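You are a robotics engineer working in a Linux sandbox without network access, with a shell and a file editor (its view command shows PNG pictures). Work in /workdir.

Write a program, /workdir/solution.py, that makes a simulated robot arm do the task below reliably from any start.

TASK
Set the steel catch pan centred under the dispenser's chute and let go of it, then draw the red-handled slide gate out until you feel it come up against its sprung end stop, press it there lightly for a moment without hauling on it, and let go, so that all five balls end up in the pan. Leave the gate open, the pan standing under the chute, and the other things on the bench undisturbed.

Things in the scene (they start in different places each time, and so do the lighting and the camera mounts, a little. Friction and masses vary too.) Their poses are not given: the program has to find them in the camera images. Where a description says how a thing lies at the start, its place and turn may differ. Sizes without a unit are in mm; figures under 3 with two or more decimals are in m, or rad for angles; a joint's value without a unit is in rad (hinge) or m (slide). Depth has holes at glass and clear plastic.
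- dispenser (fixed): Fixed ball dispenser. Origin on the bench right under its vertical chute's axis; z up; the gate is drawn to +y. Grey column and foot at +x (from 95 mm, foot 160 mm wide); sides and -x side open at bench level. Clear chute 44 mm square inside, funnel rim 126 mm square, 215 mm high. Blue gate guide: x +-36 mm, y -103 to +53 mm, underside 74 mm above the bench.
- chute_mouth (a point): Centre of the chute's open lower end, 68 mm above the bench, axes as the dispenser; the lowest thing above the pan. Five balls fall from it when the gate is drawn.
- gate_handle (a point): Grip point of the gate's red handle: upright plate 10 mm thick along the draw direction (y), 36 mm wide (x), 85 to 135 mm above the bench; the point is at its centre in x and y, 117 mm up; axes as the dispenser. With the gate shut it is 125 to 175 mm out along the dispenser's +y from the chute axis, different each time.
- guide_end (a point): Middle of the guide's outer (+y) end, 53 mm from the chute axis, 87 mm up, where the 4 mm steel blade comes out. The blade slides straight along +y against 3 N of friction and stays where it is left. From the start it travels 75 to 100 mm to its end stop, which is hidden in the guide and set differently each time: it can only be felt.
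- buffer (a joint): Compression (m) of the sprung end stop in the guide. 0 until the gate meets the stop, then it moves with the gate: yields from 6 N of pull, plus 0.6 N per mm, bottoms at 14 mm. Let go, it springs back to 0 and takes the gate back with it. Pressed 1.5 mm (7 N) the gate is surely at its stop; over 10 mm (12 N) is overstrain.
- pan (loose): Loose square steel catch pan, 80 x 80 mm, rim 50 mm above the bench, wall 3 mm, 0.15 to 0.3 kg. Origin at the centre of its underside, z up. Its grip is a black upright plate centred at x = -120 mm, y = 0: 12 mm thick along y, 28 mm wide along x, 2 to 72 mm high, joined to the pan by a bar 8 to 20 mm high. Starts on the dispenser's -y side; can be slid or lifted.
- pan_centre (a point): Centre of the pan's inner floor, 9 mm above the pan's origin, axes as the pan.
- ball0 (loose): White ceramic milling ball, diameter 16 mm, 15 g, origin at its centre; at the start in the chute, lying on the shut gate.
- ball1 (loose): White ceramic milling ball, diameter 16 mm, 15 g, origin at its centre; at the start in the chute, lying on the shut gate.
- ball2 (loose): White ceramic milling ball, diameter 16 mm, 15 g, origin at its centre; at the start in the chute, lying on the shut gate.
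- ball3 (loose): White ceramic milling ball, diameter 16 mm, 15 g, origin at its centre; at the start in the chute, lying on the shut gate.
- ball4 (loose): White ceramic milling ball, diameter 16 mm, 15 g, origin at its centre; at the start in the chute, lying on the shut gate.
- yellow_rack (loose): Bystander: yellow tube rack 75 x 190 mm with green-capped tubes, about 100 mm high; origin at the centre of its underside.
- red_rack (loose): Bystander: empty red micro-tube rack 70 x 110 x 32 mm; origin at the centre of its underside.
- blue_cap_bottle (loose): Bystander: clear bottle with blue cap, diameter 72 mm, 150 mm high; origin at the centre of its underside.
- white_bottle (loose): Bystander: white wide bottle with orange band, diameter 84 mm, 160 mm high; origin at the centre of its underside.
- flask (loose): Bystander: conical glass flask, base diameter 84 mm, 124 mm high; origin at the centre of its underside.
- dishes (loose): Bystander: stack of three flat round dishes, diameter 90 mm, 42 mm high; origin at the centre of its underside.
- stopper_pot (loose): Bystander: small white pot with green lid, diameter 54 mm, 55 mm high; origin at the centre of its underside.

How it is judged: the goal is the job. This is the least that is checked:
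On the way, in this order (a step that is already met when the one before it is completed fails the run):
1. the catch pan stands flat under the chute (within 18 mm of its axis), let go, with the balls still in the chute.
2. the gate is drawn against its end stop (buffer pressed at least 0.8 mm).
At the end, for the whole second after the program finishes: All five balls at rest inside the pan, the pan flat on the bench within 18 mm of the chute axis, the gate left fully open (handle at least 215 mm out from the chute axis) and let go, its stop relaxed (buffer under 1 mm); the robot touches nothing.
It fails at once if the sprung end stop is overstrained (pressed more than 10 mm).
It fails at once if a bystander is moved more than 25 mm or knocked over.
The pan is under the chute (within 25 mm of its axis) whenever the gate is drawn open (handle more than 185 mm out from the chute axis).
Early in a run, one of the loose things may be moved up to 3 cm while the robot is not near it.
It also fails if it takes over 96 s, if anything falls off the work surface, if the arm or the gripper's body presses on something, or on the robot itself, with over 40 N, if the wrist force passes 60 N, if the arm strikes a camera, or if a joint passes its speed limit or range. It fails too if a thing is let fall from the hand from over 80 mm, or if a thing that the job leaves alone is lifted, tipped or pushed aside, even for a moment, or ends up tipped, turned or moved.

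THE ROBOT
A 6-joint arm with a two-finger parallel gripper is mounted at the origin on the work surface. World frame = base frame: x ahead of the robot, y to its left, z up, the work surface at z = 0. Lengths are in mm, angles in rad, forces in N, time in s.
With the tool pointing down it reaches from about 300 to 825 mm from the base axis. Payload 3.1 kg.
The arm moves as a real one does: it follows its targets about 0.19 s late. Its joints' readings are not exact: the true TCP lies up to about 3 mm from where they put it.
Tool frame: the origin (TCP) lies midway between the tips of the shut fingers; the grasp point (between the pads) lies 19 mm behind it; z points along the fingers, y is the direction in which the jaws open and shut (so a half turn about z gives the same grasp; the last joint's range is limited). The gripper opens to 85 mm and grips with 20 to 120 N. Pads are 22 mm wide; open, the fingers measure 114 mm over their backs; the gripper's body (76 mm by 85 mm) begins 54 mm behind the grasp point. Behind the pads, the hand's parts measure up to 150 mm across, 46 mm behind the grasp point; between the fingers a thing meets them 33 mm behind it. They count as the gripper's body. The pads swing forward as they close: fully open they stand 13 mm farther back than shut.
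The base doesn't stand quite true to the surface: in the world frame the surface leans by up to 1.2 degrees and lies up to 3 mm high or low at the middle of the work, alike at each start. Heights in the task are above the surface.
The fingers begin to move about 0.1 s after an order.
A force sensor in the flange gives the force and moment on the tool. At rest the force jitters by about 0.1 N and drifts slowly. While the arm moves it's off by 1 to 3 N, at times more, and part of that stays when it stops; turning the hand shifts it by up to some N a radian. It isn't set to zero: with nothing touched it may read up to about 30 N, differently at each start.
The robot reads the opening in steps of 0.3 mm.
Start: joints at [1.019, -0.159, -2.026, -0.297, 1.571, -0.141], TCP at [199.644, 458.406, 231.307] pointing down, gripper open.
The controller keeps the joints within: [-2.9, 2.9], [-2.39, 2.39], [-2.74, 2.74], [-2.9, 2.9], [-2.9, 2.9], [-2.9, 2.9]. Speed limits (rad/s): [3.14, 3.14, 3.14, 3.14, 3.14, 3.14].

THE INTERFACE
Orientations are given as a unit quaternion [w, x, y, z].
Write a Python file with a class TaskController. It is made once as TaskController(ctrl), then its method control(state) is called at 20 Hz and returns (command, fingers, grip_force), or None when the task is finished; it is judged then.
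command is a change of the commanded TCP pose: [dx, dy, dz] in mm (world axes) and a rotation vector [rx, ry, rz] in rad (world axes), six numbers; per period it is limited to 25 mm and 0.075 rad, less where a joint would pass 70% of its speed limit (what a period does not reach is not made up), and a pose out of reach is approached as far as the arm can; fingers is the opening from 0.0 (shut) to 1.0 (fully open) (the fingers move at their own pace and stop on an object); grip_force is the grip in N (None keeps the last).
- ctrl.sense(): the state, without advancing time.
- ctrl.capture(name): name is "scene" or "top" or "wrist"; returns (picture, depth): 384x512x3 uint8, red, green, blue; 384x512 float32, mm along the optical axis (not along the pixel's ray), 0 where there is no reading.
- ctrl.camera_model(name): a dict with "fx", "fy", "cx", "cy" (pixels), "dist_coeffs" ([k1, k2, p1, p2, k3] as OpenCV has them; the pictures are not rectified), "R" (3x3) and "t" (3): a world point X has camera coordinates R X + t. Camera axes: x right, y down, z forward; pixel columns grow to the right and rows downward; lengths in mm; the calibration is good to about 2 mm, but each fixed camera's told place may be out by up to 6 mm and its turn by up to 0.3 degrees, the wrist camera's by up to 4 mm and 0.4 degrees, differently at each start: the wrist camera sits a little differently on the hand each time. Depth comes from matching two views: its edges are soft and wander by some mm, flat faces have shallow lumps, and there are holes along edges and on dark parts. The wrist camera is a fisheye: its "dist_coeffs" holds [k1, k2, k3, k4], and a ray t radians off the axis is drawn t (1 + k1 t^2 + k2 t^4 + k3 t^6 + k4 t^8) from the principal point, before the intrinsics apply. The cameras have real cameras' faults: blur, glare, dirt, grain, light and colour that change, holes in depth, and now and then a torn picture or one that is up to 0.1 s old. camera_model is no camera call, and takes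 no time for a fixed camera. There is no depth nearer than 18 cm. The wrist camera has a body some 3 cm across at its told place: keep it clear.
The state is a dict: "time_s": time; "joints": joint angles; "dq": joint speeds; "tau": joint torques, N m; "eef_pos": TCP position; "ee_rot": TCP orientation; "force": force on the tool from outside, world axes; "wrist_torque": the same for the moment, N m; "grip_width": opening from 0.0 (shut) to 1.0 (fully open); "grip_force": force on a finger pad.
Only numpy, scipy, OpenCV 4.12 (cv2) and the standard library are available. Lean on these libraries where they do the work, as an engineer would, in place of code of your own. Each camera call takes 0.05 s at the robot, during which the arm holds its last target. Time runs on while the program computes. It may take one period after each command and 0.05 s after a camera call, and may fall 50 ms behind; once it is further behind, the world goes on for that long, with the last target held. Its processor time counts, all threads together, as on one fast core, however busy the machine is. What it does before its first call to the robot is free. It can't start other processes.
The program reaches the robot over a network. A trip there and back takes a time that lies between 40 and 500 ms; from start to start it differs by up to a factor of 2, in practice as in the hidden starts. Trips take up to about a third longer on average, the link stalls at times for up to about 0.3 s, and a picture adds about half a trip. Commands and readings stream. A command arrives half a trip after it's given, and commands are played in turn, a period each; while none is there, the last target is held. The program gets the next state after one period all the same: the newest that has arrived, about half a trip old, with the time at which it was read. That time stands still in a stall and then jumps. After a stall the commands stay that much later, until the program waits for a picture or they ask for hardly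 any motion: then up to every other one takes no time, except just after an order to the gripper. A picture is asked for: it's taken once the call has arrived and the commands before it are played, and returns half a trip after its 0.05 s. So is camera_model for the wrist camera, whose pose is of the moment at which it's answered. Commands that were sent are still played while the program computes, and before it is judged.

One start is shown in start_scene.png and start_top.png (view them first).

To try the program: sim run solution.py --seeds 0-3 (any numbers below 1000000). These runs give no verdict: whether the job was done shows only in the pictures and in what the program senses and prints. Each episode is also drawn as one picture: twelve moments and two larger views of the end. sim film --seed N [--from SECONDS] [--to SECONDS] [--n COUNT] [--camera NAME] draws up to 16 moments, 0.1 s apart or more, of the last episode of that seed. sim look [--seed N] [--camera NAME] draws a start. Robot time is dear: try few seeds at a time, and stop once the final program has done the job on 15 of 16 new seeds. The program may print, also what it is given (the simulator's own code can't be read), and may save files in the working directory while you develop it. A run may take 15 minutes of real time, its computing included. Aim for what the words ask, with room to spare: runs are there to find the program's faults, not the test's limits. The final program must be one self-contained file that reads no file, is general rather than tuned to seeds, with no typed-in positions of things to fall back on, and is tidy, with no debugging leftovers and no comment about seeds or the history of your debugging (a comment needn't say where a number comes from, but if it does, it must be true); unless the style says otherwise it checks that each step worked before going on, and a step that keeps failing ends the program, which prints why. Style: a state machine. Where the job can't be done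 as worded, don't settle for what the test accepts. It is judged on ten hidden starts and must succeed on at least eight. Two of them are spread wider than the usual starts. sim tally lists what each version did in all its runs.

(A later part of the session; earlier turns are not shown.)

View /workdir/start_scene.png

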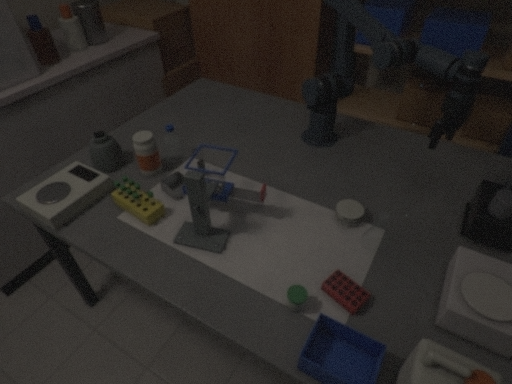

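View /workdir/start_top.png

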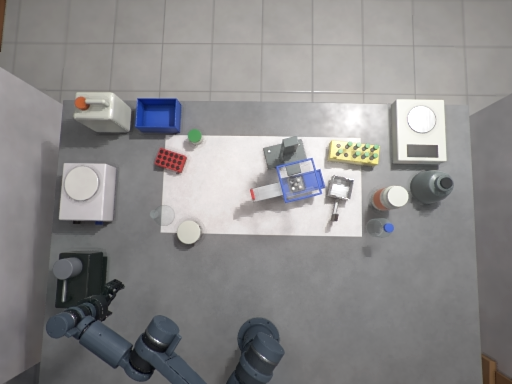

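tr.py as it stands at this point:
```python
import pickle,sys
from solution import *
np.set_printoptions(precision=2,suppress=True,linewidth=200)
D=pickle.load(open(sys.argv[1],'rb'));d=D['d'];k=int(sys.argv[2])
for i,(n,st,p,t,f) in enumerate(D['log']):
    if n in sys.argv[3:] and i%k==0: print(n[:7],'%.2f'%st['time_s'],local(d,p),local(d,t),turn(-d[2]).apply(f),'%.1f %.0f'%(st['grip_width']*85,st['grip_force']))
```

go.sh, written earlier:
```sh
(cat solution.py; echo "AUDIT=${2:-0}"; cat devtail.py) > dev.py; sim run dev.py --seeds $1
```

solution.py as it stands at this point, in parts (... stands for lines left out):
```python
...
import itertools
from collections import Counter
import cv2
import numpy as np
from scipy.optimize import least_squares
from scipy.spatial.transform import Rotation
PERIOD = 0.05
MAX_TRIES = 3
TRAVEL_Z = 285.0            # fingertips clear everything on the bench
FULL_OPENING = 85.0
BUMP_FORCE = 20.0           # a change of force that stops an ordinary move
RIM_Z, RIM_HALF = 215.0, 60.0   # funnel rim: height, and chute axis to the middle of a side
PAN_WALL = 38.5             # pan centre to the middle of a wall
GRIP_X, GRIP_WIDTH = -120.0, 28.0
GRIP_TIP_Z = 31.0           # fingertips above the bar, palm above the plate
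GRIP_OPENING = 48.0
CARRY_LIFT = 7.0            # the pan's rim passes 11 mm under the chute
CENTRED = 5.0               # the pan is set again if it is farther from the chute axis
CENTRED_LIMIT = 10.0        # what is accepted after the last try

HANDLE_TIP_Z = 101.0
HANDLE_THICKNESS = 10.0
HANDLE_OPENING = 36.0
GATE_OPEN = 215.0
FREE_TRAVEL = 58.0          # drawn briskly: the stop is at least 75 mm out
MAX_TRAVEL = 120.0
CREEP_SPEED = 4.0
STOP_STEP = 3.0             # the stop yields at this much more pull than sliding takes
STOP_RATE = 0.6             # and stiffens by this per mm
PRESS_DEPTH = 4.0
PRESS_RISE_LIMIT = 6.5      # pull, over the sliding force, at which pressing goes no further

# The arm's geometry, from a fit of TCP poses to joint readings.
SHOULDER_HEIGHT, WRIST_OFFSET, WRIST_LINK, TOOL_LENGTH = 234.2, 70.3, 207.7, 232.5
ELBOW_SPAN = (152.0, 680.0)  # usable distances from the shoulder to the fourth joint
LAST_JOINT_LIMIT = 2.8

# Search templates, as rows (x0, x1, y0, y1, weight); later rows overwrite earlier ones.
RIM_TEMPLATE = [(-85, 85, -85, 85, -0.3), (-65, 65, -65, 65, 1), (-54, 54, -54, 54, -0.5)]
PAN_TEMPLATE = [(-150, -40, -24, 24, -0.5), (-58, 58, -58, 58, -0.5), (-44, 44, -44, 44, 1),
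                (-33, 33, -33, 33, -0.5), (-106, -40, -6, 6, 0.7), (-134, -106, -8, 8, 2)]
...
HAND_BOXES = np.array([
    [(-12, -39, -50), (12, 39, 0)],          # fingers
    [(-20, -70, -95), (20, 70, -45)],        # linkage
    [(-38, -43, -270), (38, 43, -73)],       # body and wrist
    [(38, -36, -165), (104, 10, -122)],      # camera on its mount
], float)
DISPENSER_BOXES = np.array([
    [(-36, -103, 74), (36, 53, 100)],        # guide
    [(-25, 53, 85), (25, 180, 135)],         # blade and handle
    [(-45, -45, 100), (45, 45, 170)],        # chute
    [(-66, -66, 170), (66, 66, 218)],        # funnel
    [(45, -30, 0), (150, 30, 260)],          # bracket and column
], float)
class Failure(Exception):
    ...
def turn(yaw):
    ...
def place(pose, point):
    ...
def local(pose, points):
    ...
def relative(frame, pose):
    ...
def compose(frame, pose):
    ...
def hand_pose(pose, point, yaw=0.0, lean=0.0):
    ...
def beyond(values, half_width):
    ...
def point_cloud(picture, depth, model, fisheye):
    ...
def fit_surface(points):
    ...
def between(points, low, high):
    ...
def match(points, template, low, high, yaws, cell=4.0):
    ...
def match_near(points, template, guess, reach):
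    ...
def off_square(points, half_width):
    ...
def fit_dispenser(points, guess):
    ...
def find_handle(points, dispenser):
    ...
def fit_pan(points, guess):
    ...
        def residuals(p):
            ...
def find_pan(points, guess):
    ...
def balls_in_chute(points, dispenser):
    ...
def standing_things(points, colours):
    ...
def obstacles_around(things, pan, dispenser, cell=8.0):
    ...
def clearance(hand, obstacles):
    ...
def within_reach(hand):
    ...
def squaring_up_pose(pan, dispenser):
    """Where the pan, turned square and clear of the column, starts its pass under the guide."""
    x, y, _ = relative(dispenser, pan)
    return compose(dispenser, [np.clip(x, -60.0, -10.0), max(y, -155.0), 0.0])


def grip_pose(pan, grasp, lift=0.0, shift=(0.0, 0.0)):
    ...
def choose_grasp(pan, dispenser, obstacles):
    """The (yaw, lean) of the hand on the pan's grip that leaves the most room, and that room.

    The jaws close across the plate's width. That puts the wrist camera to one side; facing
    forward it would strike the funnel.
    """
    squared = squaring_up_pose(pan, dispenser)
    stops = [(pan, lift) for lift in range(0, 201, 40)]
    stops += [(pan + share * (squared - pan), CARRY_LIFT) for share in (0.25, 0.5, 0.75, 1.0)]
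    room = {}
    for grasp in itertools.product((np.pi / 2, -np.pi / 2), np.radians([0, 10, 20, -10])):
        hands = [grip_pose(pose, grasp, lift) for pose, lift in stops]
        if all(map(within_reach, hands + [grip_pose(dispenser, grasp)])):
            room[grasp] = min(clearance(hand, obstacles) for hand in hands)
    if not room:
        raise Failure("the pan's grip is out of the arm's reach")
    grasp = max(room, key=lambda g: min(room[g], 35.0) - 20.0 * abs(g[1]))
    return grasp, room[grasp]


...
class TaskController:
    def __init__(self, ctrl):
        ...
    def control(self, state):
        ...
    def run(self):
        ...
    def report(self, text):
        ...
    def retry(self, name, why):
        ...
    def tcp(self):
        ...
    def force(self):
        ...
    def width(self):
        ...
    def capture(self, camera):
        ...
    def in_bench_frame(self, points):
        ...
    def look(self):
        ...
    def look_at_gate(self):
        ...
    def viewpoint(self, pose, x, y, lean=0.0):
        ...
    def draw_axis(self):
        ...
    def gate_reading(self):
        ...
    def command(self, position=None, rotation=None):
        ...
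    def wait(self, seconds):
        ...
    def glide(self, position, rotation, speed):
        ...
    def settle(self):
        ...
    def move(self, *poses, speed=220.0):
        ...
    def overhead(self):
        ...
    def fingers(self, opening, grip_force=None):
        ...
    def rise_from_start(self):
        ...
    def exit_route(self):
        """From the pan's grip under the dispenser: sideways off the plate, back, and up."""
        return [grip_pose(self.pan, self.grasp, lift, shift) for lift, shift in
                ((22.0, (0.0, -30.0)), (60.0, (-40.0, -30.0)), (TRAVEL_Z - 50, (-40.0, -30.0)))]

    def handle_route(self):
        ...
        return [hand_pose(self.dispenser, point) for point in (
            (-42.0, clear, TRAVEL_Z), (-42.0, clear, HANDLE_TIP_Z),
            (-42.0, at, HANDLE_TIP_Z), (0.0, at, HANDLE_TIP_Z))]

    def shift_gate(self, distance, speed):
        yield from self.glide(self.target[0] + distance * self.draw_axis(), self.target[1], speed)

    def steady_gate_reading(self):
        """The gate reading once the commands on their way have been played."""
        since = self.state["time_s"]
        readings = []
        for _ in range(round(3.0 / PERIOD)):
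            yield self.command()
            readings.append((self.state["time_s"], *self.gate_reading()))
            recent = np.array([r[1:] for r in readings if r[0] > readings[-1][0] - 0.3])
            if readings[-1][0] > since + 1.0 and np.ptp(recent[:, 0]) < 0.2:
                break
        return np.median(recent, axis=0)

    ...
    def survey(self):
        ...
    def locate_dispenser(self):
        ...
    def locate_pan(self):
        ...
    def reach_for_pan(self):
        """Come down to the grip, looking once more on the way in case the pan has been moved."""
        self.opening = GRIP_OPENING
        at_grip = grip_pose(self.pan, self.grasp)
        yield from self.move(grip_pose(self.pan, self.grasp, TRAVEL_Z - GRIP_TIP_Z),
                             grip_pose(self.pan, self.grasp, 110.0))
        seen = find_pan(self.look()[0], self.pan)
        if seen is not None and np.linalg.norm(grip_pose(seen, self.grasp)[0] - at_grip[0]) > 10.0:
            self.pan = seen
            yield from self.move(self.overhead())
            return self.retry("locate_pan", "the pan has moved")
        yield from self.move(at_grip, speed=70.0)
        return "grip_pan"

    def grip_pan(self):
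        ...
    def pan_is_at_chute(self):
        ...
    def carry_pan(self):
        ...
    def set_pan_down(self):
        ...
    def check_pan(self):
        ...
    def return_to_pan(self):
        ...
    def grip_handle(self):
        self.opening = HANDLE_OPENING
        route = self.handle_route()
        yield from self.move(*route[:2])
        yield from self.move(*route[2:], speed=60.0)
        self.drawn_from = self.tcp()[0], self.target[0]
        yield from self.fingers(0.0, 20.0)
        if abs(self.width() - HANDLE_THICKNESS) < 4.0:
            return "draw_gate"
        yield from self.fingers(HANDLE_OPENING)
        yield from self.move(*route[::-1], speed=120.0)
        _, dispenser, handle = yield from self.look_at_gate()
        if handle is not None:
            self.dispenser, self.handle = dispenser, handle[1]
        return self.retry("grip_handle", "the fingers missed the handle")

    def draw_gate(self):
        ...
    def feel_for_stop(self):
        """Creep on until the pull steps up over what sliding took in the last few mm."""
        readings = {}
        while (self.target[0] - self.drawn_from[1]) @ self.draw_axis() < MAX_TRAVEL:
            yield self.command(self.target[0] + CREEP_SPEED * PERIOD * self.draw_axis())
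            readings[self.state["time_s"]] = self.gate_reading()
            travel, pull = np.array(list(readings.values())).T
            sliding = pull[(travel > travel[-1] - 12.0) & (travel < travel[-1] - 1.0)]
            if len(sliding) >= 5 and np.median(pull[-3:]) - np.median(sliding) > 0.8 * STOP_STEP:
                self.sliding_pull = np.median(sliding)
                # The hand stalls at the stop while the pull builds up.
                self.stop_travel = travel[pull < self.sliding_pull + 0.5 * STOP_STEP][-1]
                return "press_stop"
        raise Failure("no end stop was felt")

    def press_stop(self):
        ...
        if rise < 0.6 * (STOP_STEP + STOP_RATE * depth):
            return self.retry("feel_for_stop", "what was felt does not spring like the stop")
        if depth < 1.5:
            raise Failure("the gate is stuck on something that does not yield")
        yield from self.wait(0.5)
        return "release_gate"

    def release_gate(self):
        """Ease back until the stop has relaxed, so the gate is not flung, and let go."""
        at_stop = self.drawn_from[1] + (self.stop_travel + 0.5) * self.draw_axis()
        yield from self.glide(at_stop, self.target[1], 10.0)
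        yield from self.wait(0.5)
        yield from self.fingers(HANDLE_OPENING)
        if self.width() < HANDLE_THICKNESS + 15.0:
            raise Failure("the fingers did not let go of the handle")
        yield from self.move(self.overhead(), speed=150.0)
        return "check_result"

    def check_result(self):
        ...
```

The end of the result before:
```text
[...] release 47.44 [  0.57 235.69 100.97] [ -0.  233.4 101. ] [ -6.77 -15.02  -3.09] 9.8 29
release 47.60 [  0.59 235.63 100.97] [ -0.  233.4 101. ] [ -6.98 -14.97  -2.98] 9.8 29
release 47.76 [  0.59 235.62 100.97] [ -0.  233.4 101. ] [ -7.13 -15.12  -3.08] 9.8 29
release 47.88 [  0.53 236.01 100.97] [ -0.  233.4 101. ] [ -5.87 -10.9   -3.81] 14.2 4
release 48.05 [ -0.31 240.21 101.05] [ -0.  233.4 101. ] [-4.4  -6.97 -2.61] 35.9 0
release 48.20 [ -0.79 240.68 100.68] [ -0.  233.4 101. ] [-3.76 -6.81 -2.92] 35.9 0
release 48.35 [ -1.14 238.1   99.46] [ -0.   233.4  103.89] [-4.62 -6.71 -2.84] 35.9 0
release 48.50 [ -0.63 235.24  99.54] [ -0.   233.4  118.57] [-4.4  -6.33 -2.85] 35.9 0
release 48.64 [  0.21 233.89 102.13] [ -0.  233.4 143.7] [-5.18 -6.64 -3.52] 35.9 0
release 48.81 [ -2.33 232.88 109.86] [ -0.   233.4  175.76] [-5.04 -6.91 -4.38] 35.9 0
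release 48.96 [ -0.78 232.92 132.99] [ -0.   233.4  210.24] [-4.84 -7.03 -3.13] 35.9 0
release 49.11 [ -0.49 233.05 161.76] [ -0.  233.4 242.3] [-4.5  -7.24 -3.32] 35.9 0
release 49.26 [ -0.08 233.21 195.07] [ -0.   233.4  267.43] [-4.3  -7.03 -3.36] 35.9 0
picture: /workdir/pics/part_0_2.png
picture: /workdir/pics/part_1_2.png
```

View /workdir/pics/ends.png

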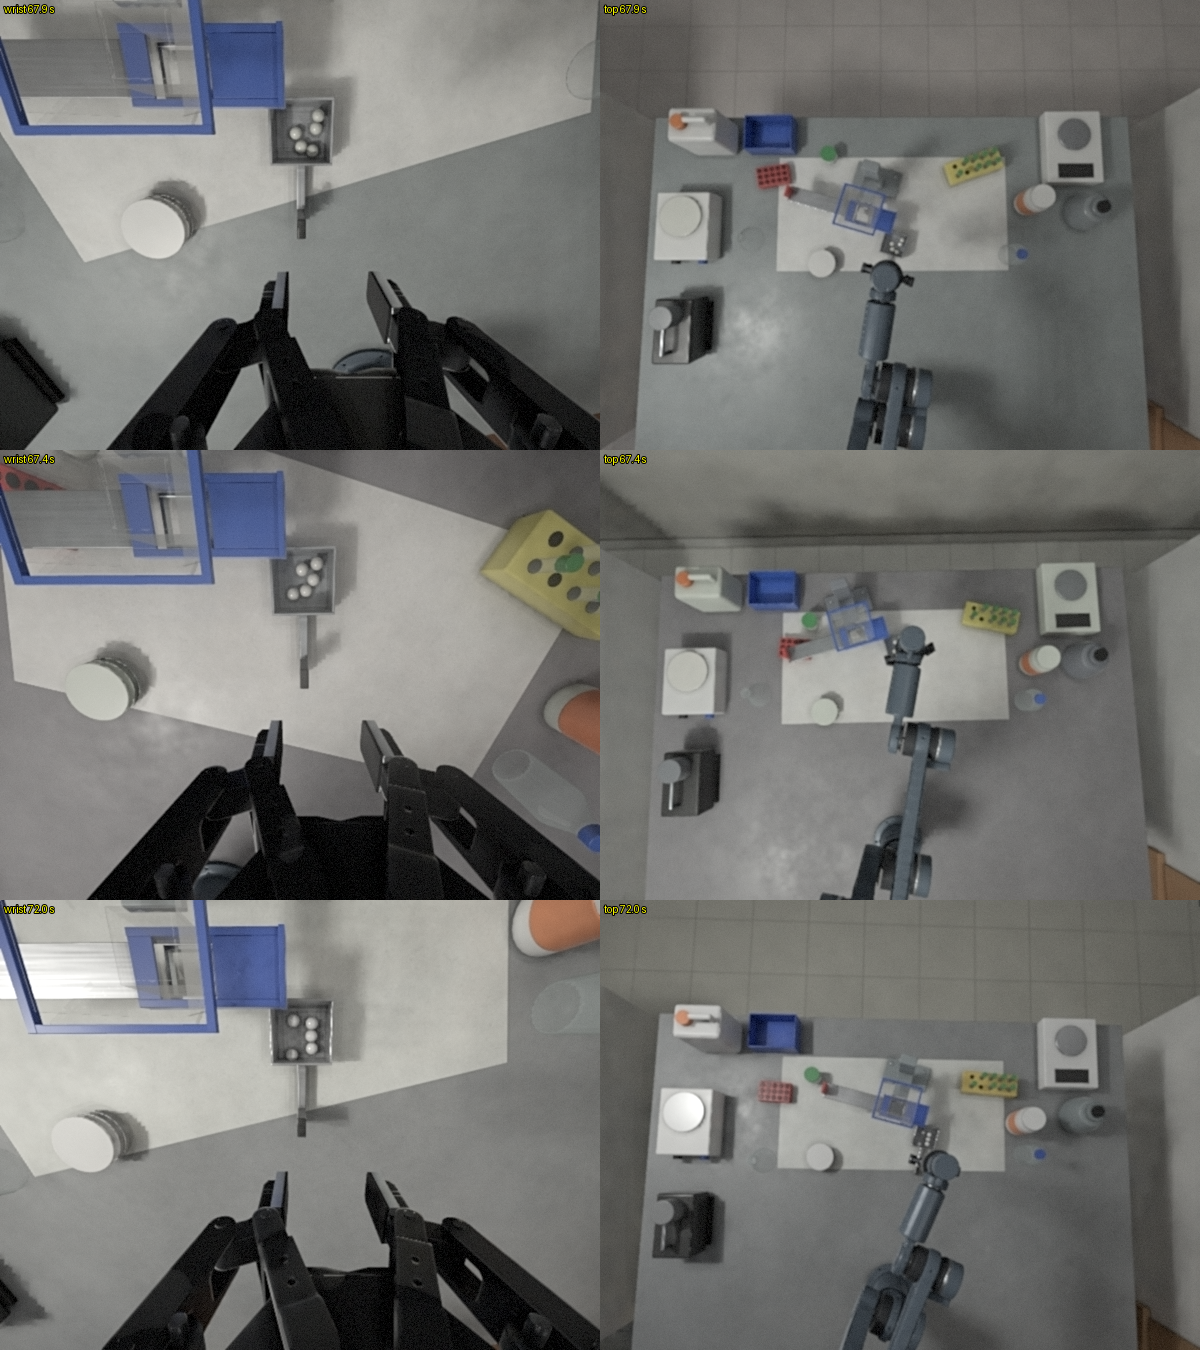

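```bash
cd /workdir; python3 - <<'E'
s=open('solution.py').read()
a=s.index('        at_stop = self.drawn_from[1]'); b=s.index('        yield from self.fingers(HANDLE_OPENING)',a)
s=s[:a]+'''        for _ in range(round(EASE_BACK_LIMIT / CREEP_SPEED / PERIOD)):
            yield self.creep(-1)
            travel, pull = self.gate_reading()
            if pull < self.sliding_pull + 0.5 * STOP_STEP or travel < self.stop_travel:
                break
        yield from self.wait(0.3)
'''+s[b:]
s=s.replace("yield self.command(self.target[0] + CREEP_SPEED * PERIOD * self.draw_axis())","yield self.creep(+1)")
s=s.replace('''    def steady_gate_reading''','''    def creep(self, direction):
        return self.command(self.target[0] + direction * CREEP_SPEED * PERIOD * self.draw_axis())

    def steady_gate_reading''')
s=s.replace("goes no further\n","goes no further\nEASE_BACK_LIMIT = 20.0\n")
open('solution.py','w').write(s)
E
sh go.sh 5-8
```

View /workdir/pics/part_0_2.png

View /workdir/pics/part_1_2.png

```text
seed 5: ran (80.52 s, 0.52 s of it while the program computed)
  peaks (forces smoothed over 0.04 s; joint_speed as a share of its limit): {'wrist_N': 25.2, 'joint_speed': 0.49}
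  printed:
      0.0 s  survey
      1.8 s  locate_dispenser
      5.3 s  locate_pan
      7.6 s  65 mm of room for the hand
      7.6 s  reach_for_pan
       disp [ 6.8702e+02 -5.0790e+01 -1.3000e-01] pan [ 5.0156e+02 -1.4251e+02 -5.0000e-02] rel [-1.7183e+02 -1.1525e+02  8.0000e-02] handle 134.3 grasp [1.57 0.  ]
     14.6 s  grip_pan
     15.4 s  carry_pan
     19.8 s  set_pan_down
     25.6 s  check_pan
     28.4 s  the pan stands 6.5 mm from the chute axis
     28.4 s  the pan is off centre
     28.4 s  return_to_pan
     35.4 s  grip_pan
     36.1 s  carry_pan
     37.9 s  set_pan_down
     43.7 s  check_pan
     46.5 s  the pan stands 1.2 mm from the chute axis
     46.5 s  grip_handle
     52.1 s  draw_gate
     56.1 s  feel_for_stop
     67.8 s  press_stop
     70.4 s  stop 99 mm out, pressed 3.8 mm with 5.5 N more than sliding took
     70.9 s  release_gate
     77.0 s  check_result
     78.5 s  the handle stands 232 mm out, 98 mm from shut
     78.5 s  done
    /workdir/data/r687_-50.pkl
seed 6: ran (58.31 s, 0.36 s of it while the program computed)
  peaks (forces smoothed over 0.04 s; joint_speed as a share of its limit): {'wrist_N': 18.98, 'joint_speed': 0.44}
  printed:
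      0.0 s  survey
      1.6 s  locate_dispenser
      4.4 s  locate_pan
      6.7 s  40 mm of room for the hand
      6.7 s  reach_for_pan
       disp [ 6.0311e+02  7.8540e+01 -7.0000e-02] pan [ 7.0990e+02 -1.1781e+02 -1.0000e-01] rel [ 1.2040e+02 -1.8831e+02 -3.0000e-02] handle 157.1 grasp [-1.57 -0.17]
     13.7 s  grip_pan
     14.5 s  carry_pan
     19.7 s  set_pan_down
     25.7 s  check_pan
     28.7 s  the pan stands 3.4 mm from the chute axis
     28.7 s  grip_handle
     34.8 s  draw_gate
     38.8 s  feel_for_stop
     45.9 s  press_stop
     48.3 s  stop 85 mm out, pressed 4.3 mm with 5.8 N more than sliding took
     48.8 s  release_gate
     54.7 s  check_result
     56.3 s  the handle stands 240 mm out, 83 mm from shut
     56.3 s  done
    /workdir/data/r603_78.pkl
seed 7: ran (58.32 s, 0.49 s of it while the program computed)
  peaks (forces smoothed over 0.04 s; joint_speed as a share of its limit): {'wrist_N': 22.81, 'joint_speed': 0.41}
  printed:
      0.0 s  survey
      1.7 s  locate_dispenser
      5.0 s  locate_pan
      7.4 s  76 mm of room for the hand
      7.4 s  reach_for_pan
       disp [ 6.1771e+02 -4.2670e+01 -1.6000e-01] pan [ 4.9037e+02 -1.8558e+02 -3.9000e-01] rel [-103.45 -161.05   -0.23] handle 165.5 grasp [1.57 0.  ]
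     14.7 s  grip_pan
     15.6 s  carry_pan
     19.8 s  set_pan_down
     25.9 s  check_pan
     28.7 s  the pan stands 2.6 mm from the chute axis
     28.7 s  grip_handle
     34.5 s  draw_gate
     38.4 s  feel_for_stop
     45.2 s  press_stop
     47.7 s  stop 79 mm out, pressed 4.0 mm with 5.1 N more than sliding took
     48.2 s  release_gate
     54.5 s  check_result
     56.2 s  the handle stands 245 mm out, 80 mm from shut
     56.2 s  done
    /workdir/data/r617_-42.pkl
seed 8: ran (59.53 s, 0.34 s of it while the program computed)
  peaks (forces smoothed over 0.04 s; joint_speed as a share of its limit): {'wrist_N': 24.61, 'joint_speed': 0.38}
  printed:
      0.0 s  survey
      1.7 s  locate_dispenser
      4.8 s  locate_pan
      6.9 s  81 mm of room for the hand
      6.9 s  reach_for_pan
       disp [6.1861e+02 5.8170e+01 1.7000e-01] pan [ 5.3175e+02 -1.1445e+02 -3.1000e-01] rel [-115.03 -155.28   -0.48] handle 136.1 grasp [1.57 0.  ]
     13.5 s  grip_pan
     14.2 s  carry_pan
     18.6 s  set_pan_down
     24.5 s  check_pan
     27.3 s  the pan stands 1.6 mm from the chute axis
     27.3 s  grip_handle
     32.7 s  draw_gate
     36.7 s  feel_for_stop
     47.1 s  press_stop
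     49.5 s  stop 97 mm out, pressed 4.2 mm with 5.6 N more than sliding took
     50.0 s  release_gate
     56.1 s  check_result
     57.7 s  the handle stands 233 mm out, 97 mm from shut
     57.7 s  done
    /workdir/data/r618_58.pkl
seed 5 drawn, picture: /workdir/pics/film_16_5.png
seed 6 drawn, picture: /workdir/pics/film_16_6.png
seed 7 drawn, picture: /workdir/pics/film_16_7.png
seed 8 drawn, picture: /workdir/pics/film_16_8.png
4 run
```

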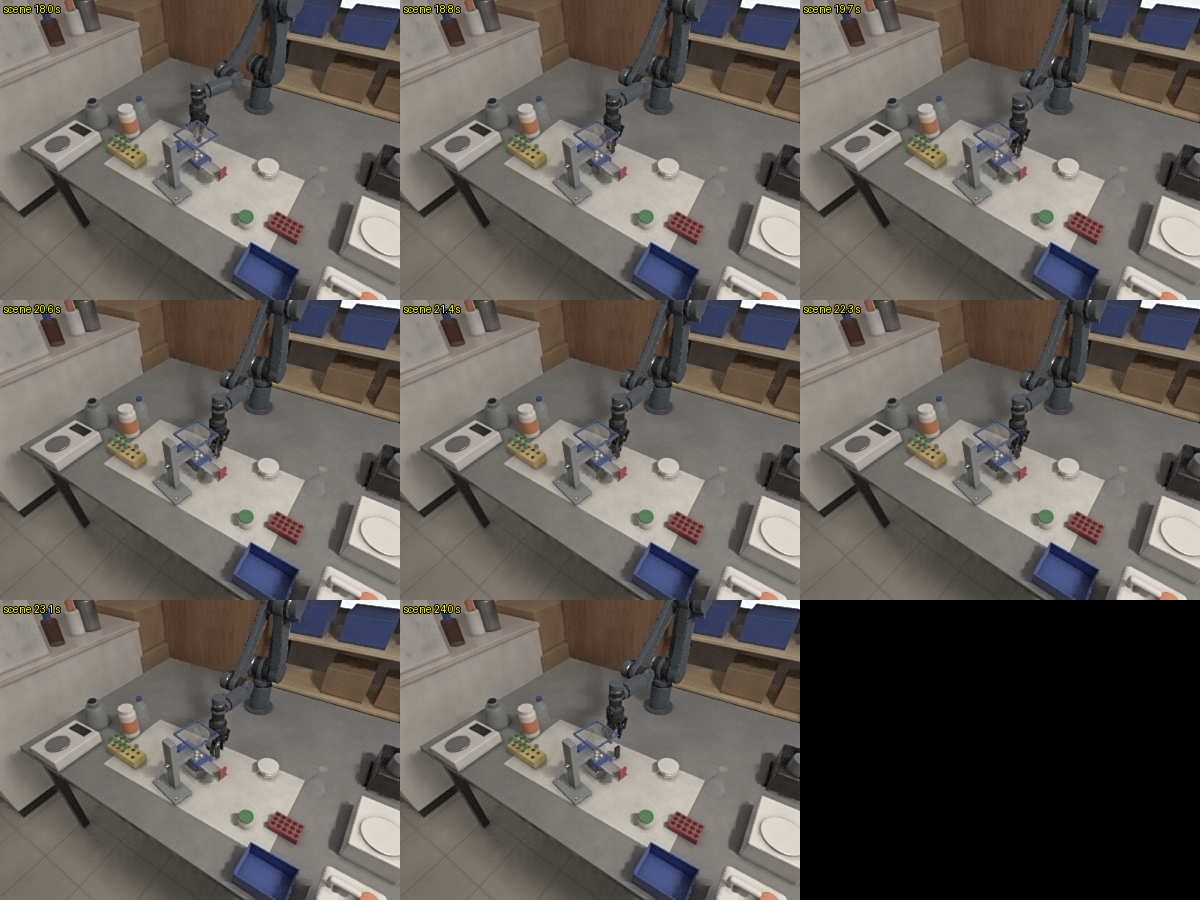

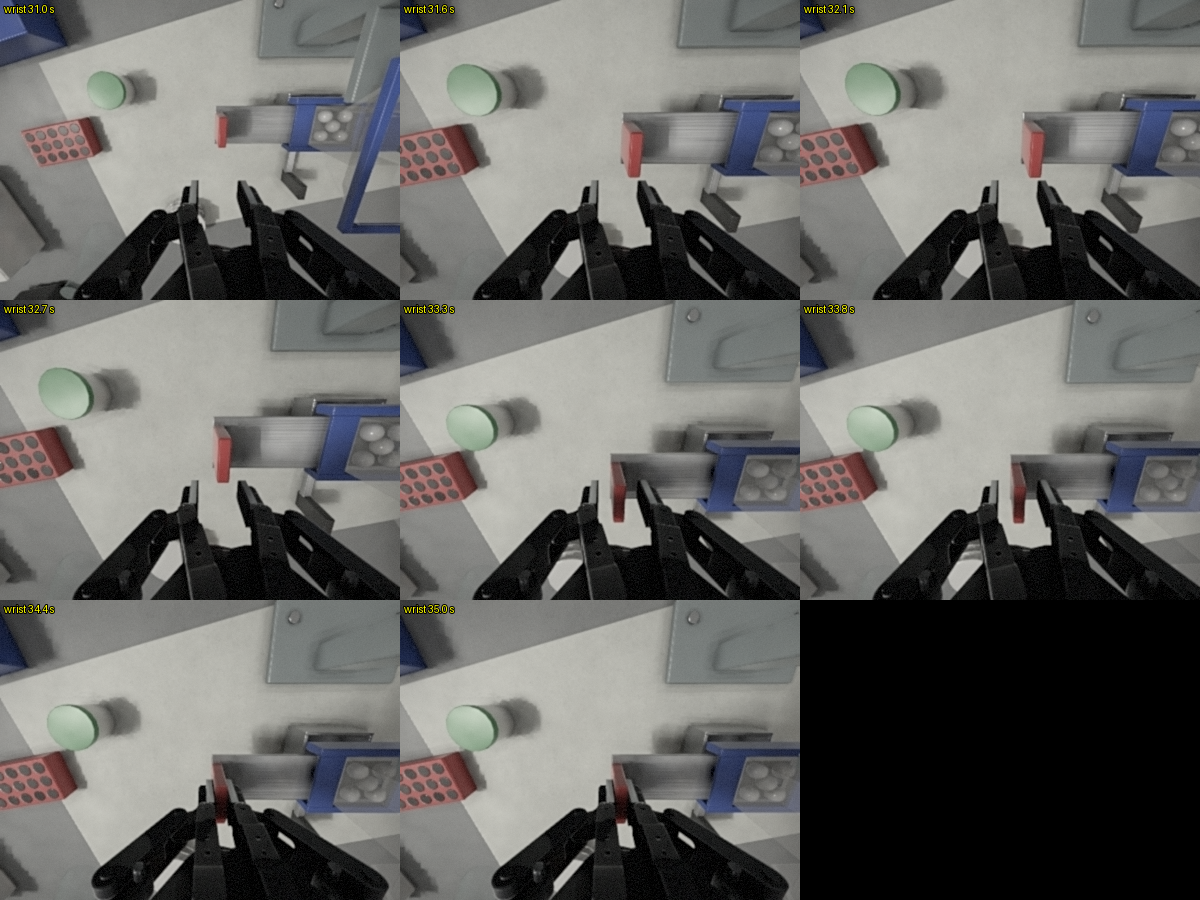

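```bash
cd /workdir; cat > pk.py <<'E'
import pickle,sys,itertools
from solution import *
np.set_printoptions(precision=0,suppress=True,linewidth=250)
for f in sys.argv[1:]:
    D=pickle.load(open(f,'rb'));f0=D['log'][0][4];print(f)
    for n,g in itertools.groupby(D['log'],lambda l:l[0]):
        F=np.array([l[4] for l in g])-f0;i=np.linalg.norm(F,axis=1).argmax();print(n[:9],turn(-D['d'][2]).apply(F[i]),end=' ')
    print()
E
python3 pk.py data/r687_-50.pkl data/r603_78.pkl data/r617_-42.pkl data/r618_58.pkl; python3 tr.py data/r618_58.pkl 4 draw_gate release_gate;  python3 tr.py data/r618_58.pkl 20 feel_for_stop
```

```text
data/r687_-50.pkl
survey [-0. -0. -2.] locate_di [ 4. -1.  0.] locate_pa [ 4. -0. -0.] reach_for [ 4. -1.  0.] grip_pan [-6.  1.  7.] carry_pan [-1. -2. -3.] set_pan_d [-6. -1.  9.] check_pan [ 1. -1.  1.] return_to [-0. -1.  4.] grip_pan [ 2. -0.  2.] carry_pan [ 2. -0.  2.] set_pan_d [-6. -1.  9.] check_pan [ 1. -1.  1.] grip_hand [ 4. -1.  0.] draw_gate [-8. -4.  6.] feel_for_ [-9. -7.  6.] press_sto [-15.  -9.   9.] release_g [-16.  -9.  15.] check_res [ 3. -8.  1.] 
data/r603_78.pkl
survey [-0. -0. -1.] locate_di [ 3. -9. -0.] locate_pa [ 2. -7. -0.] reach_for [ 0. -8. -0.] grip_pan [-5. -7.  7.] carry_pan [-2. -8. -3.] set_pan_d [-13.  -9.  14.] check_pan [-1. -8. -0.] grip_hand [ 4. -5. -1.] draw_gate [ 3. -7.  4.] feel_for_ [  2. -10.   7.] press_sto [ -1. -13.   9.] release_g [ -1. -12.  14.] check_res [ 3. -4.  1.] 
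data/r617_-42.pkl
survey [-0. -0. -2.] locate_di [ 1. -8. -1.] locate_pa [-1. -4.  1.] reach_for [-0. -4.  0.] grip_pan [-2.  0.  3.] carry_pan [-1.  0. -4.] set_pan_d [-8.  0. 10.] check_pan [-1. -3.  1.] grip_hand [-2. -4.  0.] draw_gate [-11.  -6.   5.] feel_for_ [-10.  -9.   5.] press_sto [-16. -11.   8.] release_g [-17. -11.  13.] check_res [ 0. -9. -0.] 
data/r618_58.pkl
survey [ 0.  1. -1.] locate_di [-2.  5. -0.] locate_pa [-0. 12. -1.] reach_for [ 0.  7. -0.] grip_pan [-1.  1.  4.] carry_pan [ 3. -1. -2.] set_pan_d [-4. -0. 10.] check_pan [-2.  5. -3.] grip_hand [-5.  5.  1.] draw_gate [-4.  4.  1.] feel_for_ [-6. -1.  2.] press_sto [-8. -4.  3.] release_g [-21.  -1.  13.] check_res [-2. 13. -1.] 
draw_ga 32.73 [  0.19 136.52 101.25] [  0.   137.77 101.  ] [-3.91  3.89  7.05] 9.5 27
draw_ga 32.95 [  0.19 136.52 101.25] [ -0.   139.07 101.  ] [-4.19  3.94  7.08] 9.5 27
draw_ga 33.16 [  0.19 136.54 101.25] [ -0.   141.62 101.  ] [-4.08  3.48  7.01] 9.5 27
draw_ga 33.36 [  0.21 138.25 101.21] [ -0.   145.29 101.  ] [-5.29  1.84  7.94] 9.5 28
draw_ga 33.56 [  0.18 141.73 101.24] [  0.   149.93 101.  ] [-3.92  1.85  7.51] 9.5 28
draw_ga 33.75 [  0.16 145.62 101.24] [ -0.   155.33 101.  ] [-3.07  1.56  7.45] 9.5 28
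draw_ga 33.96 [  0.14 150.61 101.25] [ -0.   161.23 101.  ] [-2.76  1.39  7.13] 9.5 28
draw_ga 34.15 [  0.13 155.83 101.25] [ -0.   167.37 101.  ] [-3.24  1.15  7.28] 9.5 28
draw_ga 34.34 [  0.11 161.49 101.25] [ -0.   173.48 101.  ] [-2.83  1.93  7.41] 9.5 28
draw_ga 34.56 [  0.1  168.14 101.25] [ -0.   179.28 101.  ] [-3.05  2.08  7.46] 9.5 28
draw_ga 34.75 [  0.09 173.97 101.25] [ -0.   184.51 101.  ] [-3.26  2.04  7.52] 9.5 28
draw_ga 34.92 [  0.08 179.03 101.24] [  0.   188.93 101.  ] [-3.49  1.61  7.36] 9.5 28
draw_ga 35.16 [  0.07 185.09 101.24] [ -0.   192.33 101.  ] [-3.95  1.98  7.6 ] 9.5 28
draw_ga 35.36 [  0.07 189.39 101.24] [ -0.   194.58 101.  ] [-4.45  1.91  7.88] 9.5 28
draw_ga 35.55 [  0.07 192.56 101.24] [ -0.   195.56 101.  ] [-4.03  1.52  8.41] 9.5 28
draw_ga 35.76 [  0.06 194.77 101.24] [ -0.  195.6 101. ] [-4.34  1.81  8.28] 9.5 28
draw_ga 35.94 [  0.07 195.59 101.24] [ -0.  195.6 101. ] [-4.37  1.85  8.13] 9.5 28
draw_ga 36.14 [  0.07 195.74 101.24] [ -0.  195.6 101. ] [-4.78  2.05  8.49] 9.5 28
draw_ga 36.33 [  0.07 195.76 101.24] [ -0.  195.6 101. ] [-4.65  2.21  8.39] 9.5 28
draw_ga 36.53 [  0.07 195.77 101.23] [ -0.  195.6 101. ] [-4.7   1.85  8.44] 9.5 28
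release 50.15 [  0.22 238.33 101.09] [  0.   239.56 101.  ] [-8.24 -3.67  9.24] 9.5 29
release 50.35 [  0.22 238.33 101.08] [  0.   238.76 101.  ] [-8.26 -3.75  9.19] 9.5 29
release 50.55 [  0.22 238.33 101.08] [  0.   237.96 101.  ] [-8.36 -3.62  9.24] 9.5 29
release 50.75 [  0.22 238.33 101.08] [  0.   237.16 101.  ] [-8.36 -3.61  9.33] 9.5 29
release 50.96 [  0.22 238.32 101.08] [  0.   236.36 101.  ] [-8.22 -3.54  9.42] 9.5 29
release 51.16 [  0.22 238.33 101.08] [  0.   235.56 101.  ] [-8.25 -3.81  9.3 ] 9.5 29
release 51.36 [  0.22 238.32 101.08] [  0.   234.76 101.  ] [-8.31 -3.57  9.13] 9.5 29
release 51.55 [  0.28 238.01 101.06] [  0.   233.96 101.  ] [-9.77 -3.49  9.87] 9.5 29
release 51.75 [  0.37 237.55 101.04] [  0.   233.16 101.  ] [-11.85  -2.93  10.74] 9.5 29
release 51.96 [  0.45 237.08 101.01] [  0.   232.36 101.  ] [-14.31  -2.62  11.94] 9.5 29
release 52.14 [  0.53 236.67 100.98] [  0.   231.56 101.  ] [-16.39  -2.19  12.83] 9.5 29
release 52.34 [  0.62 236.23 100.95] [  0.   230.76 101.  ] [-18.54  -2.11  13.77] 9.5 29
release 52.56 [  0.66 235.7  100.9 ] [  0.   229.96 101.  ] [-19.56  -1.25  15.72] 9.5 29
release 52.75 [  0.7  235.12 100.84] [  0.   229.16 101.  ] [-20.76  -1.2   17.71] 9.5 29
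release 52.96 [  0.7  234.51 100.83] [  0.   228.36 101.  ] [-20.7   -0.88  18.16] 9.5 29
release 53.16 [  0.61 234.27 100.87] [  0.   227.56 101.  ] [-18.23  -0.01  17.24] 9.5 29
release 53.35 [  0.53 234.25 100.9 ] [  0.   227.56 101.  ] [-16.08   1.19  16.26] 9.5 29
release 53.55 [  0.44 234.24 100.94] [  0.   227.56 101.  ] [-13.9    1.61  15.38] 9.5 29
release 53.73 [  0.42 234.23 100.95] [  0.   227.56 101.  ] [-13.36   2.08  15.33] 9.5 29
release 53.95 [ -0.37 232.82  99.37] [  0.   227.56 101.  ] [-1.59  5.    5.78] 35.3 0
release 54.16 [ -0.08 229.63 100.49] [  0.   227.56 101.  ] [-1.42  5.03  6.12] 35.9 0
release 54.36 [  0.11 228.07 101.12] [  0.   227.56 107.46] [-1.07  4.99  6.02] 35.9 0
release 54.56 [  0.2  227.67 101.68] [  0.   227.56 134.36] [-1.51  5.01  4.98] 35.9 0
release 54.76 [ -2.62 227.12 108.57] [  0.   227.56 175.76] [-1.49  5.35  4.28] 35.9 0
release 54.96 [ -1.22 227.29 138.33] [  0.   227.56 221.43] [-1.23  5.35  5.01] 35.9 0
release 55.14 [ -0.68 227.35 175.79] [  0.   227.56 260.07] [-1.13  4.61  5.62] 35.9 0
release 55.35 [ -0.22 227.37 222.02] [  0.   227.56 282.11] [-1.68  4.9   6.71] 35.9 0
release 55.55 [ -0.18 227.31 258.93] [  0.   227.56 285.  ] [-1.16  5.03  5.88] 35.9 0
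release 55.75 [ -0.24 227.27 279.37] [  0.   227.56 285.  ] [-1.23  4.95  5.99] 35.9 0
release 55.95 [ -0.2  227.28 283.67] [  0.   227.56 285.  ] [-1.29  4.87  5.95] 35.9 0
feel_fo 37.15 [  0.1  196.4  101.22] [  0.  197.8 101. ] [-4.07  1.78  7.91] 9.5 28
feel_fo 38.16 [  0.09 200.34 101.22] [  0.  201.8 101. ] [-3.86  2.03  7.14] 9.5 28
feel_fo 39.15 [  0.08 204.32 101.22] [  0.  205.8 101. ] [-3.8   2.15  7.41] 9.5 28
feel_fo 40.14 [  0.09 208.   101.22] [  0.  209.8 101. ] [-3.77  1.65  6.89] 9.5 28
feel_fo 41.15 [  0.08 211.87 101.23] [  0.  213.8 101. ] [-3.57  1.8   6.81] 9.5 28
feel_fo 42.13 [  0.11 215.69 101.23] [  0.  217.8 101. ] [-3.47  1.88  6.36] 9.5 28
feel_fo 43.15 [  0.1  219.78 101.23] [  0.  221.8 101. ] [-3.24  1.78  6.46] 9.5 28
feel_fo 44.16 [  0.09 223.83 101.23] [  0.  225.8 101. ] [-3.48  2.19  6.72] 9.5 28
feel_fo 45.16 [  0.09 227.85 101.23] [  0.  229.8 101. ] [-3.84  1.64  6.96] 9.5 28
feel_fo 46.15 [  0.09 231.83 101.23] [  0.  233.8 101. ] [-3.89  1.89  6.74] 9.5 28
```

```bash
cd /workdir; python3 - <<'E'
s=open('solution.py').read()
a=s.index('    def release_gate'); b=s.index('        if self.width() < HANDLE_THICKNESS + 15.0',a)
s=s[:a]+'''    def release_gate(self):
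        """Open slowly, so that the stop brings the gate back against the finger without a fling."""
        for self.opening in np.arange(HANDLE_THICKNESS - 2.0, 30.0, 15.0 * PERIOD):
            yield self.command()
        yield from self.fingers(RELEASE_OPENING)
'''+s[b:]
s=s.replace("HANDLE_THICKNESS + 15.0","RELEASE_OPENING - 5.0")
s=s.replace("yield self.creep(+1)","yield self.command(self.target[0] + CREEP_SPEED * PERIOD * self.draw_axis())")
s=s.replace('''    def creep(self, direction):
        return self.command(self.target[0] + direction * CREEP_SPEED * PERIOD * self.draw_axis())

''','')
s=s.replace("EASE_BACK_LIMIT = 20.0\n","")
s=s.replace("HANDLE_OPENING = 36.0\n","HANDLE_OPENING = 36.0\nRELEASE_OPENING = 48.0      # leaves room for the arm's and the stop's spring-back\n")
s=s.replace('''        for self.opening in np.arange(HANDLE_THICKNESS - 2.0, 30.0, 15.0 * PERIOD):
''','''        for opening in np.arange(HANDLE_THICKNESS - 2.0, 30.0, 15.0 * PERIOD):
            self.opening = opening
''')
open('solution.py','w').write(s)
E
cat > off3.py <<'E'
import pickle,glob
from solution import *
np.set_printoptions(precision=2,suppress=True,linewidth=200)
for f in sorted(glob.glob('data/r*.pkl')):
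    D=pickle.load(open(f,'rb'));c=TaskController(None)
    n,im,dp,cm,_=D['caps'][0];P,C=point_cloud(im,dp,cm,False);P=c.in_bench_frame(P)
    lo,hi=np.array([300.,-500]),np.array([850.,400])
    r=between(P,175,235);s,d=match(r,RIM_TEMPLATE,lo,hi,np.radians(np.arange(-45,45,3)));s2=match(r[off_square(local(d,r),70)>0],RIM_TEMPLATE,lo,hi,np.radians(np.arange(-45,45,3)))[0]
    r=between(P[local(d,P)[:,1]<0],14,80);Y=np.radians(np.arange(-75,76,3));t,p=match(r,PAN_TEMPLATE,lo,hi,Y);t2=match(r[np.linalg.norm(r[:,:2]-place(p,[-40,0,0])[:2],axis=1)>100],PAN_TEMPLATE,lo,hi,Y)[0]
    q=np.array([l[1]['joints'] for l in D['log']]);print(f,'rim %.2f/%.2f pan %.2f/%.2f'%(s,s2,t,t2),p,'q3',q[:,2].min().round(2),'q6',q[:,5].min().round(2),q[:,5].max().round(2))
    for n,im,dp,cm,st in D['caps'][1:]:
        P,C=point_cloud(im,dp,cm,True);c.bench_rotation=Rotation.from_quat(D['br']);c.bench_origin=D['bo'];P=c.in_bench_frame(P)
        if st=='locate_pan': p=find_pan(P,p);a=grip_pose(p,(0,0))[0]
        if st=='reach_for_pan': s=find_pan(P,p);print('    second look',None if s is None else grip_pose(s,(0,0))[0]-a,end='')
        if st=='check_pan':
            d=fit_dispenser(P,D['d']);pp=fit_pan(P,d);o=local(pp,P);print(' check',relative(d,pp),((o[:,2]>30)&(o[:,2]<56)&(abs(off_square(o,38.5))<6)).sum(),end='')
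    print()
rng=np.random.default_rng(0);bad=[]
for i in range(300):
    d=np.r_[rng.uniform(550,720),rng.uniform(-120,160),rng.uniform(-.4,.4)];p=np.r_[rng.uniform(430,720),rng.uniform(-330,-90),rng.uniform(-.55,.55)]
    r=relative(d,p)
    if r[1]>-150 and r[0]>-140: continue
    try:
        g,room=choose_grasp(p,d,obstacles_around(np.zeros((0,3)),p,d))
        if room<12: print('tight',r,room,g)
    except Failure: print('unreach',d,p)
E
python3 off3.py; sh go.sh 9-10
```

```text
data/r584_94.pkl rim 0.40/0.07 pan 0.58/0.22 [ 486.   -170.     -0.26] q3 -2.66 q6 -1.85 0.67
    second look [ 1.55 -0.27 -0.  ] check [ 0.83  0.32 -0.  ] 404
data/r603_78.pkl rim 0.40/0.07 pan 0.52/0.17 [ 686.  -118.    -0.1] q3 -2.44 q6 -0.22 1.6
    second look [-2.42 -0.88  0.  ] check [ 3.29 -0.65 -0.01] 389
data/r604_-10.pkl rim 0.40/0.06 pan 0.53/0.14 [ 558.  -214.     0.1] q3 -2.58 q6 -2.25 0.48
    second look [3.08 0.37 0.  ] check [-0.27 -0.01 -0.01] 371
data/r617_-42.pkl rim 0.40/0.07 pan 0.60/0.16 [ 502.   -182.     -0.42] q3 -2.59 q6 -1.95 0.36
    second look [-0.85  1.16 -0.  ] check [ 2.59 -0.34  0.  ] 390
data/r618_58.pkl rim 0.46/0.07 pan 0.55/0.14 [ 514.   -122.     -0.31] q3 -2.53 q6 -2.14 0.19
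    second look [-0.38  0.82  0.  ] check [ 1.55  0.01 -0.  ] 339
data/r621_-96.pkl rim 0.41/0.06 pan 0.50/0.12 [ 654.   -282.      0.26] q3 -2.43 q6 -2.47 0.34
    second look [-1.66  1.8   0.  ] check [ 2.74  0.   -0.01] 408
data/r687_-50.pkl rim 0.33/0.07 pan 0.58/0.14 [ 522.   -150.     -0.05] q3 -2.58 q6 -2.05 0.29
    second look [-3.27  6.54  0.  ] check [ 6.51  0.41 -0.01] 399 check [-1.19  0.31 -0.  ] 408
data/r690_129.pkl rim 0.35/0.09 pan 0.57/0.17 [ 582.   -114.      0.05] q3 -2.27 q6 -2.09 0.15
    second look [-1.17 -2.85 -0.  ] check [ 0.97 -1.91 -0.02] 398
unreach [562.62 136.68  -0.28] [457.5  -97.04   0.18]
unreach [595.71 -16.67   0.28] [ 430.56 -116.4    -0.18]
tight [  42.11 -159.15   -0.33] 10.023822438185743 (-1.5707963267948966, np.float64(-0.17453292519943295))
unreach [629.51 -18.65   0.02] [ 438.55 -102.26   -0.32]
seed 9: ran (61.17 s, 0.42 s of it while the program computed)
  peaks (forces smoothed over 0.04 s; joint_speed as a share of its limit): {'wrist_N': 16.26, 'joint_speed': 0.39}
  printed:
      0.0 s  survey
      1.6 s  locate_dispenser
      4.7 s  locate_pan
      7.6 s  58 mm of room for the hand
      7.6 s  reach_for_pan
       disp [6.4124e+02 2.4600e+00 1.7000e-01] pan [ 5.4581e+02 -3.3277e+02 -6.0000e-02] rel [-1.4930e+02 -3.1495e+02 -2.3000e-01] handle 147.1 grasp [1.57 0.  ]
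     14.2 s  grip_pan
     15.0 s  carry_pan
     19.9 s  set_pan_down
     25.7 s  check_pan
     28.5 s  the pan stands 4.7 mm from the chute axis
     28.5 s  grip_handle
     33.9 s  draw_gate
     37.9 s  feel_for_stop
     50.3 s  press_stop
     52.9 s  stop 101 mm out, pressed 4.1 mm with 5.5 N more than sliding took
     53.4 s  release_gate
     57.5 s  check_result
     59.2 s  the handle stands 245 mm out, 98 mm from shut
     59.2 s  done
    /workdir/data/r641_2.pkl
seed 10: ran (56.0 s, 0.42 s of it while the program computed)
  peaks (forces smoothed over 0.04 s; joint_speed as a share of its limit): {'wrist_N': 19.69, 'joint_speed': 0.4}
  printed:
      0.0 s  survey
      1.6 s  locate_dispenser
      5.1 s  locate_pan
      7.4 s  36 mm of room for the hand
      7.4 s  reach_for_pan
       disp [ 5.7798e+02 -7.0160e+01 -2.1000e-01] pan [ 5.8822e+02 -2.5331e+02  2.1000e-01] rel [  47.94 -177.07    0.42] handle 137.9 grasp [1.57 0.  ]
     13.9 s  grip_pan
     14.6 s  carry_pan
     18.7 s  set_pan_down
     24.6 s  check_pan
     27.4 s  the pan stands 0.3 mm from the chute axis
     27.4 s  grip_handle
     33.0 s  draw_gate
     36.9 s  feel_for_stop
     45.4 s  press_stop
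     47.9 s  stop 86 mm out, pressed 4.2 mm with 5.0 N more than sliding took
     48.4 s  release_gate
     52.6 s  check_result
     54.1 s  the handle stands 227 mm out, 89 mm from shut
     54.1 s  done
    /workdir/data/r577_-70.pkl
seed 9 drawn, picture: /workdir/pics/film_18_9.png
seed 10 drawn, picture: /workdir/pics/film_18_10.png
2 run
```

```bash
cd /workdir; python3 - <<'E'
s=open('solution.py').read()
def rep(a,b):
    global s
    assert s.count(a)==1,a
    s=s.replace(a,b)
rep('''        if seen is not None and np.linalg.norm(grip_pose(seen, self.grasp)[0] - at_grip[0]) > 10.0:
            self.pan = seen
            yield from self.move(self.overhead())
            return self.retry("locate_pan", "the pan has moved")
''','''        why = "the pan has moved"
        allowed = 14.0 if self.failures[why] else 9.0   # a difference that repeats is calibration
        if seen is not None and np.linalg.norm(grip_pose(seen, self.grasp)[0] - at_grip[0]) > allowed:
            self.pan = seen
            yield from self.move(self.overhead())
            return self.retry("locate_pan", why)
''')
rep("np.clip(x, -60.0, -10.0)","np.clip(x, -30.0, -10.0)")
rep("[0, 10, 20, -10]","[0, 10, 20, 30, -10]")
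rep("(152.0, 680.0)","(148.0, 680.0)")
rep("((22.0, (0.0, -30.0)), (60.0, (-40.0, -30.0)), (TRAVEL_Z - 50, (-40.0, -30.0)))","((26.0, (0.0, -32.0)), (64.0, (-40.0, -32.0)), (TRAVEL_Z - 50, (-40.0, -32.0)))")
open('solution.py','w').write(s)
E
python3 tr.py data/r577_-70.pkl 3 release_gate | head -18
(sed 's/\[0, 10, 20, 30, -10\]/[30]/' solution.py; echo AUDIT=0; cat devtail.py) > dev.py; sim run dev.py --seeds 0
```

```text
release 48.42 [  1.2  229.49 100.57] [ -0.   234.99 101.  ] [-14.22   5.92  15.71] 9.8 30
release 48.58 [  1.19 229.49 100.57] [ -0.   234.99 101.  ] [-14.15   5.88  15.72] 9.8 30
release 48.73 [  1.2  229.49 100.57] [ -0.   234.99 101.  ] [-14.09   6.05  15.73] 9.8 30
release 48.88 [  1.61 229.05 100.4 ] [ -0.   234.99 101.  ] [-3.57  8.27 10.6 ] 10.4 4
release 49.02 [  1.82 228.9  100.29] [ -0.   234.99 101.  ] [-4.75  6.91 10.77] 12.5 4
release 49.18 [  1.79 229.1  100.27] [ -0.   234.99 101.  ] [-2.25  7.93  9.33] 14.8 3
release 49.33 [  1.78 229.12 100.25] [ -0.   234.99 101.  ] [-1.67  8.28  9.14] 16.9 3
release 49.48 [  1.84 229.83 100.52] [ -0.   234.99 101.  ] [ 1.38 12.53  5.79] 19.3 1
release 49.63 [  1.41 230.99 100.67] [ -0.   234.99 101.  ] [4.65 9.98 5.11] 21.4 2
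release 49.77 [  0.89 232.13 100.68] [ -0.   234.99 101.  ] [5.   9.93 5.22] 23.7 2
release 49.93 [  0.34 233.31 100.68] [ -0.   234.99 101.  ] [ 4.74 10.41  4.95] 26.1 2
release 50.08 [ -0.2  234.47 100.67] [ -0.   234.99 101.  ] [ 4.21 11.03  4.72] 28.2 2
release 50.23 [ -0.84 236.02 100.74] [ -0.   234.99 101.  ] [ 1.92 13.99  6.43] 33.2 0
release 50.38 [ -1.11 237.76 101.31] [ -0.   234.99 101.  ] [ 1.38 14.33  7.11] 48.0 0
release 50.53 [ -0.98 237.86 101.47] [ -0.   234.99 101.  ] [ 1.46 14.54  7.29] 48.0 0
release 50.68 [ -0.94 237.89 101.51] [ -0.   234.99 103.89] [ 1.39 14.52  7.17] 48.0 0
release 50.83 [ -0.92 237.9  101.54] [ -0.   234.99 118.57] [ 1.43 14.44  7.25] 48.0 0
release 50.98 [ -0.69 238.   101.75] [ -0.   234.99 143.7 ] [ 1.26 14.37  6.78] 48.0 0
seed 0: ran (54.97 s, 0.34 s of it while the program computed)
  peaks (forces smoothed over 0.04 s; joint_speed as a share of its limit): {'wrist_N': 9.09, 'joint_speed': 0.48}
  printed:
      0.0 s  survey
      1.5 s  locate_dispenser
      4.2 s  locate_pan
      6.8 s  64 mm of room for the hand
      6.8 s  reach_for_pan
       disp [ 5.8415e+02  9.4500e+01 -2.9000e-01] pan [ 4.8425e+02 -1.9002e+02 -3.0000e-01] rel [-1.5560e+01 -3.0115e+02 -1.0000e-02] handle 160.3 grasp [1.57 0.52]
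     13.3 s  grip_pan
     14.0 s  carry_pan
     18.8 s  set_pan_down
     24.5 s  check_pan
     27.3 s  the pan stands 0.7 mm from the chute axis
     27.3 s  grip_handle
     32.8 s  draw_gate
     36.7 s  feel_for_stop
     44.4 s  press_stop
     46.9 s  stop 87 mm out, pressed 4.5 mm with 5.9 N more than sliding took
     47.4 s  release_gate
     51.5 s  check_result
     53.2 s  the handle stands 246 mm out, 86 mm from shut
     53.2 s  done
    /workdir/data/r584_94.pkl
seed 0 drawn, picture: /workdir/pics/film_19_0.png
1 run
```

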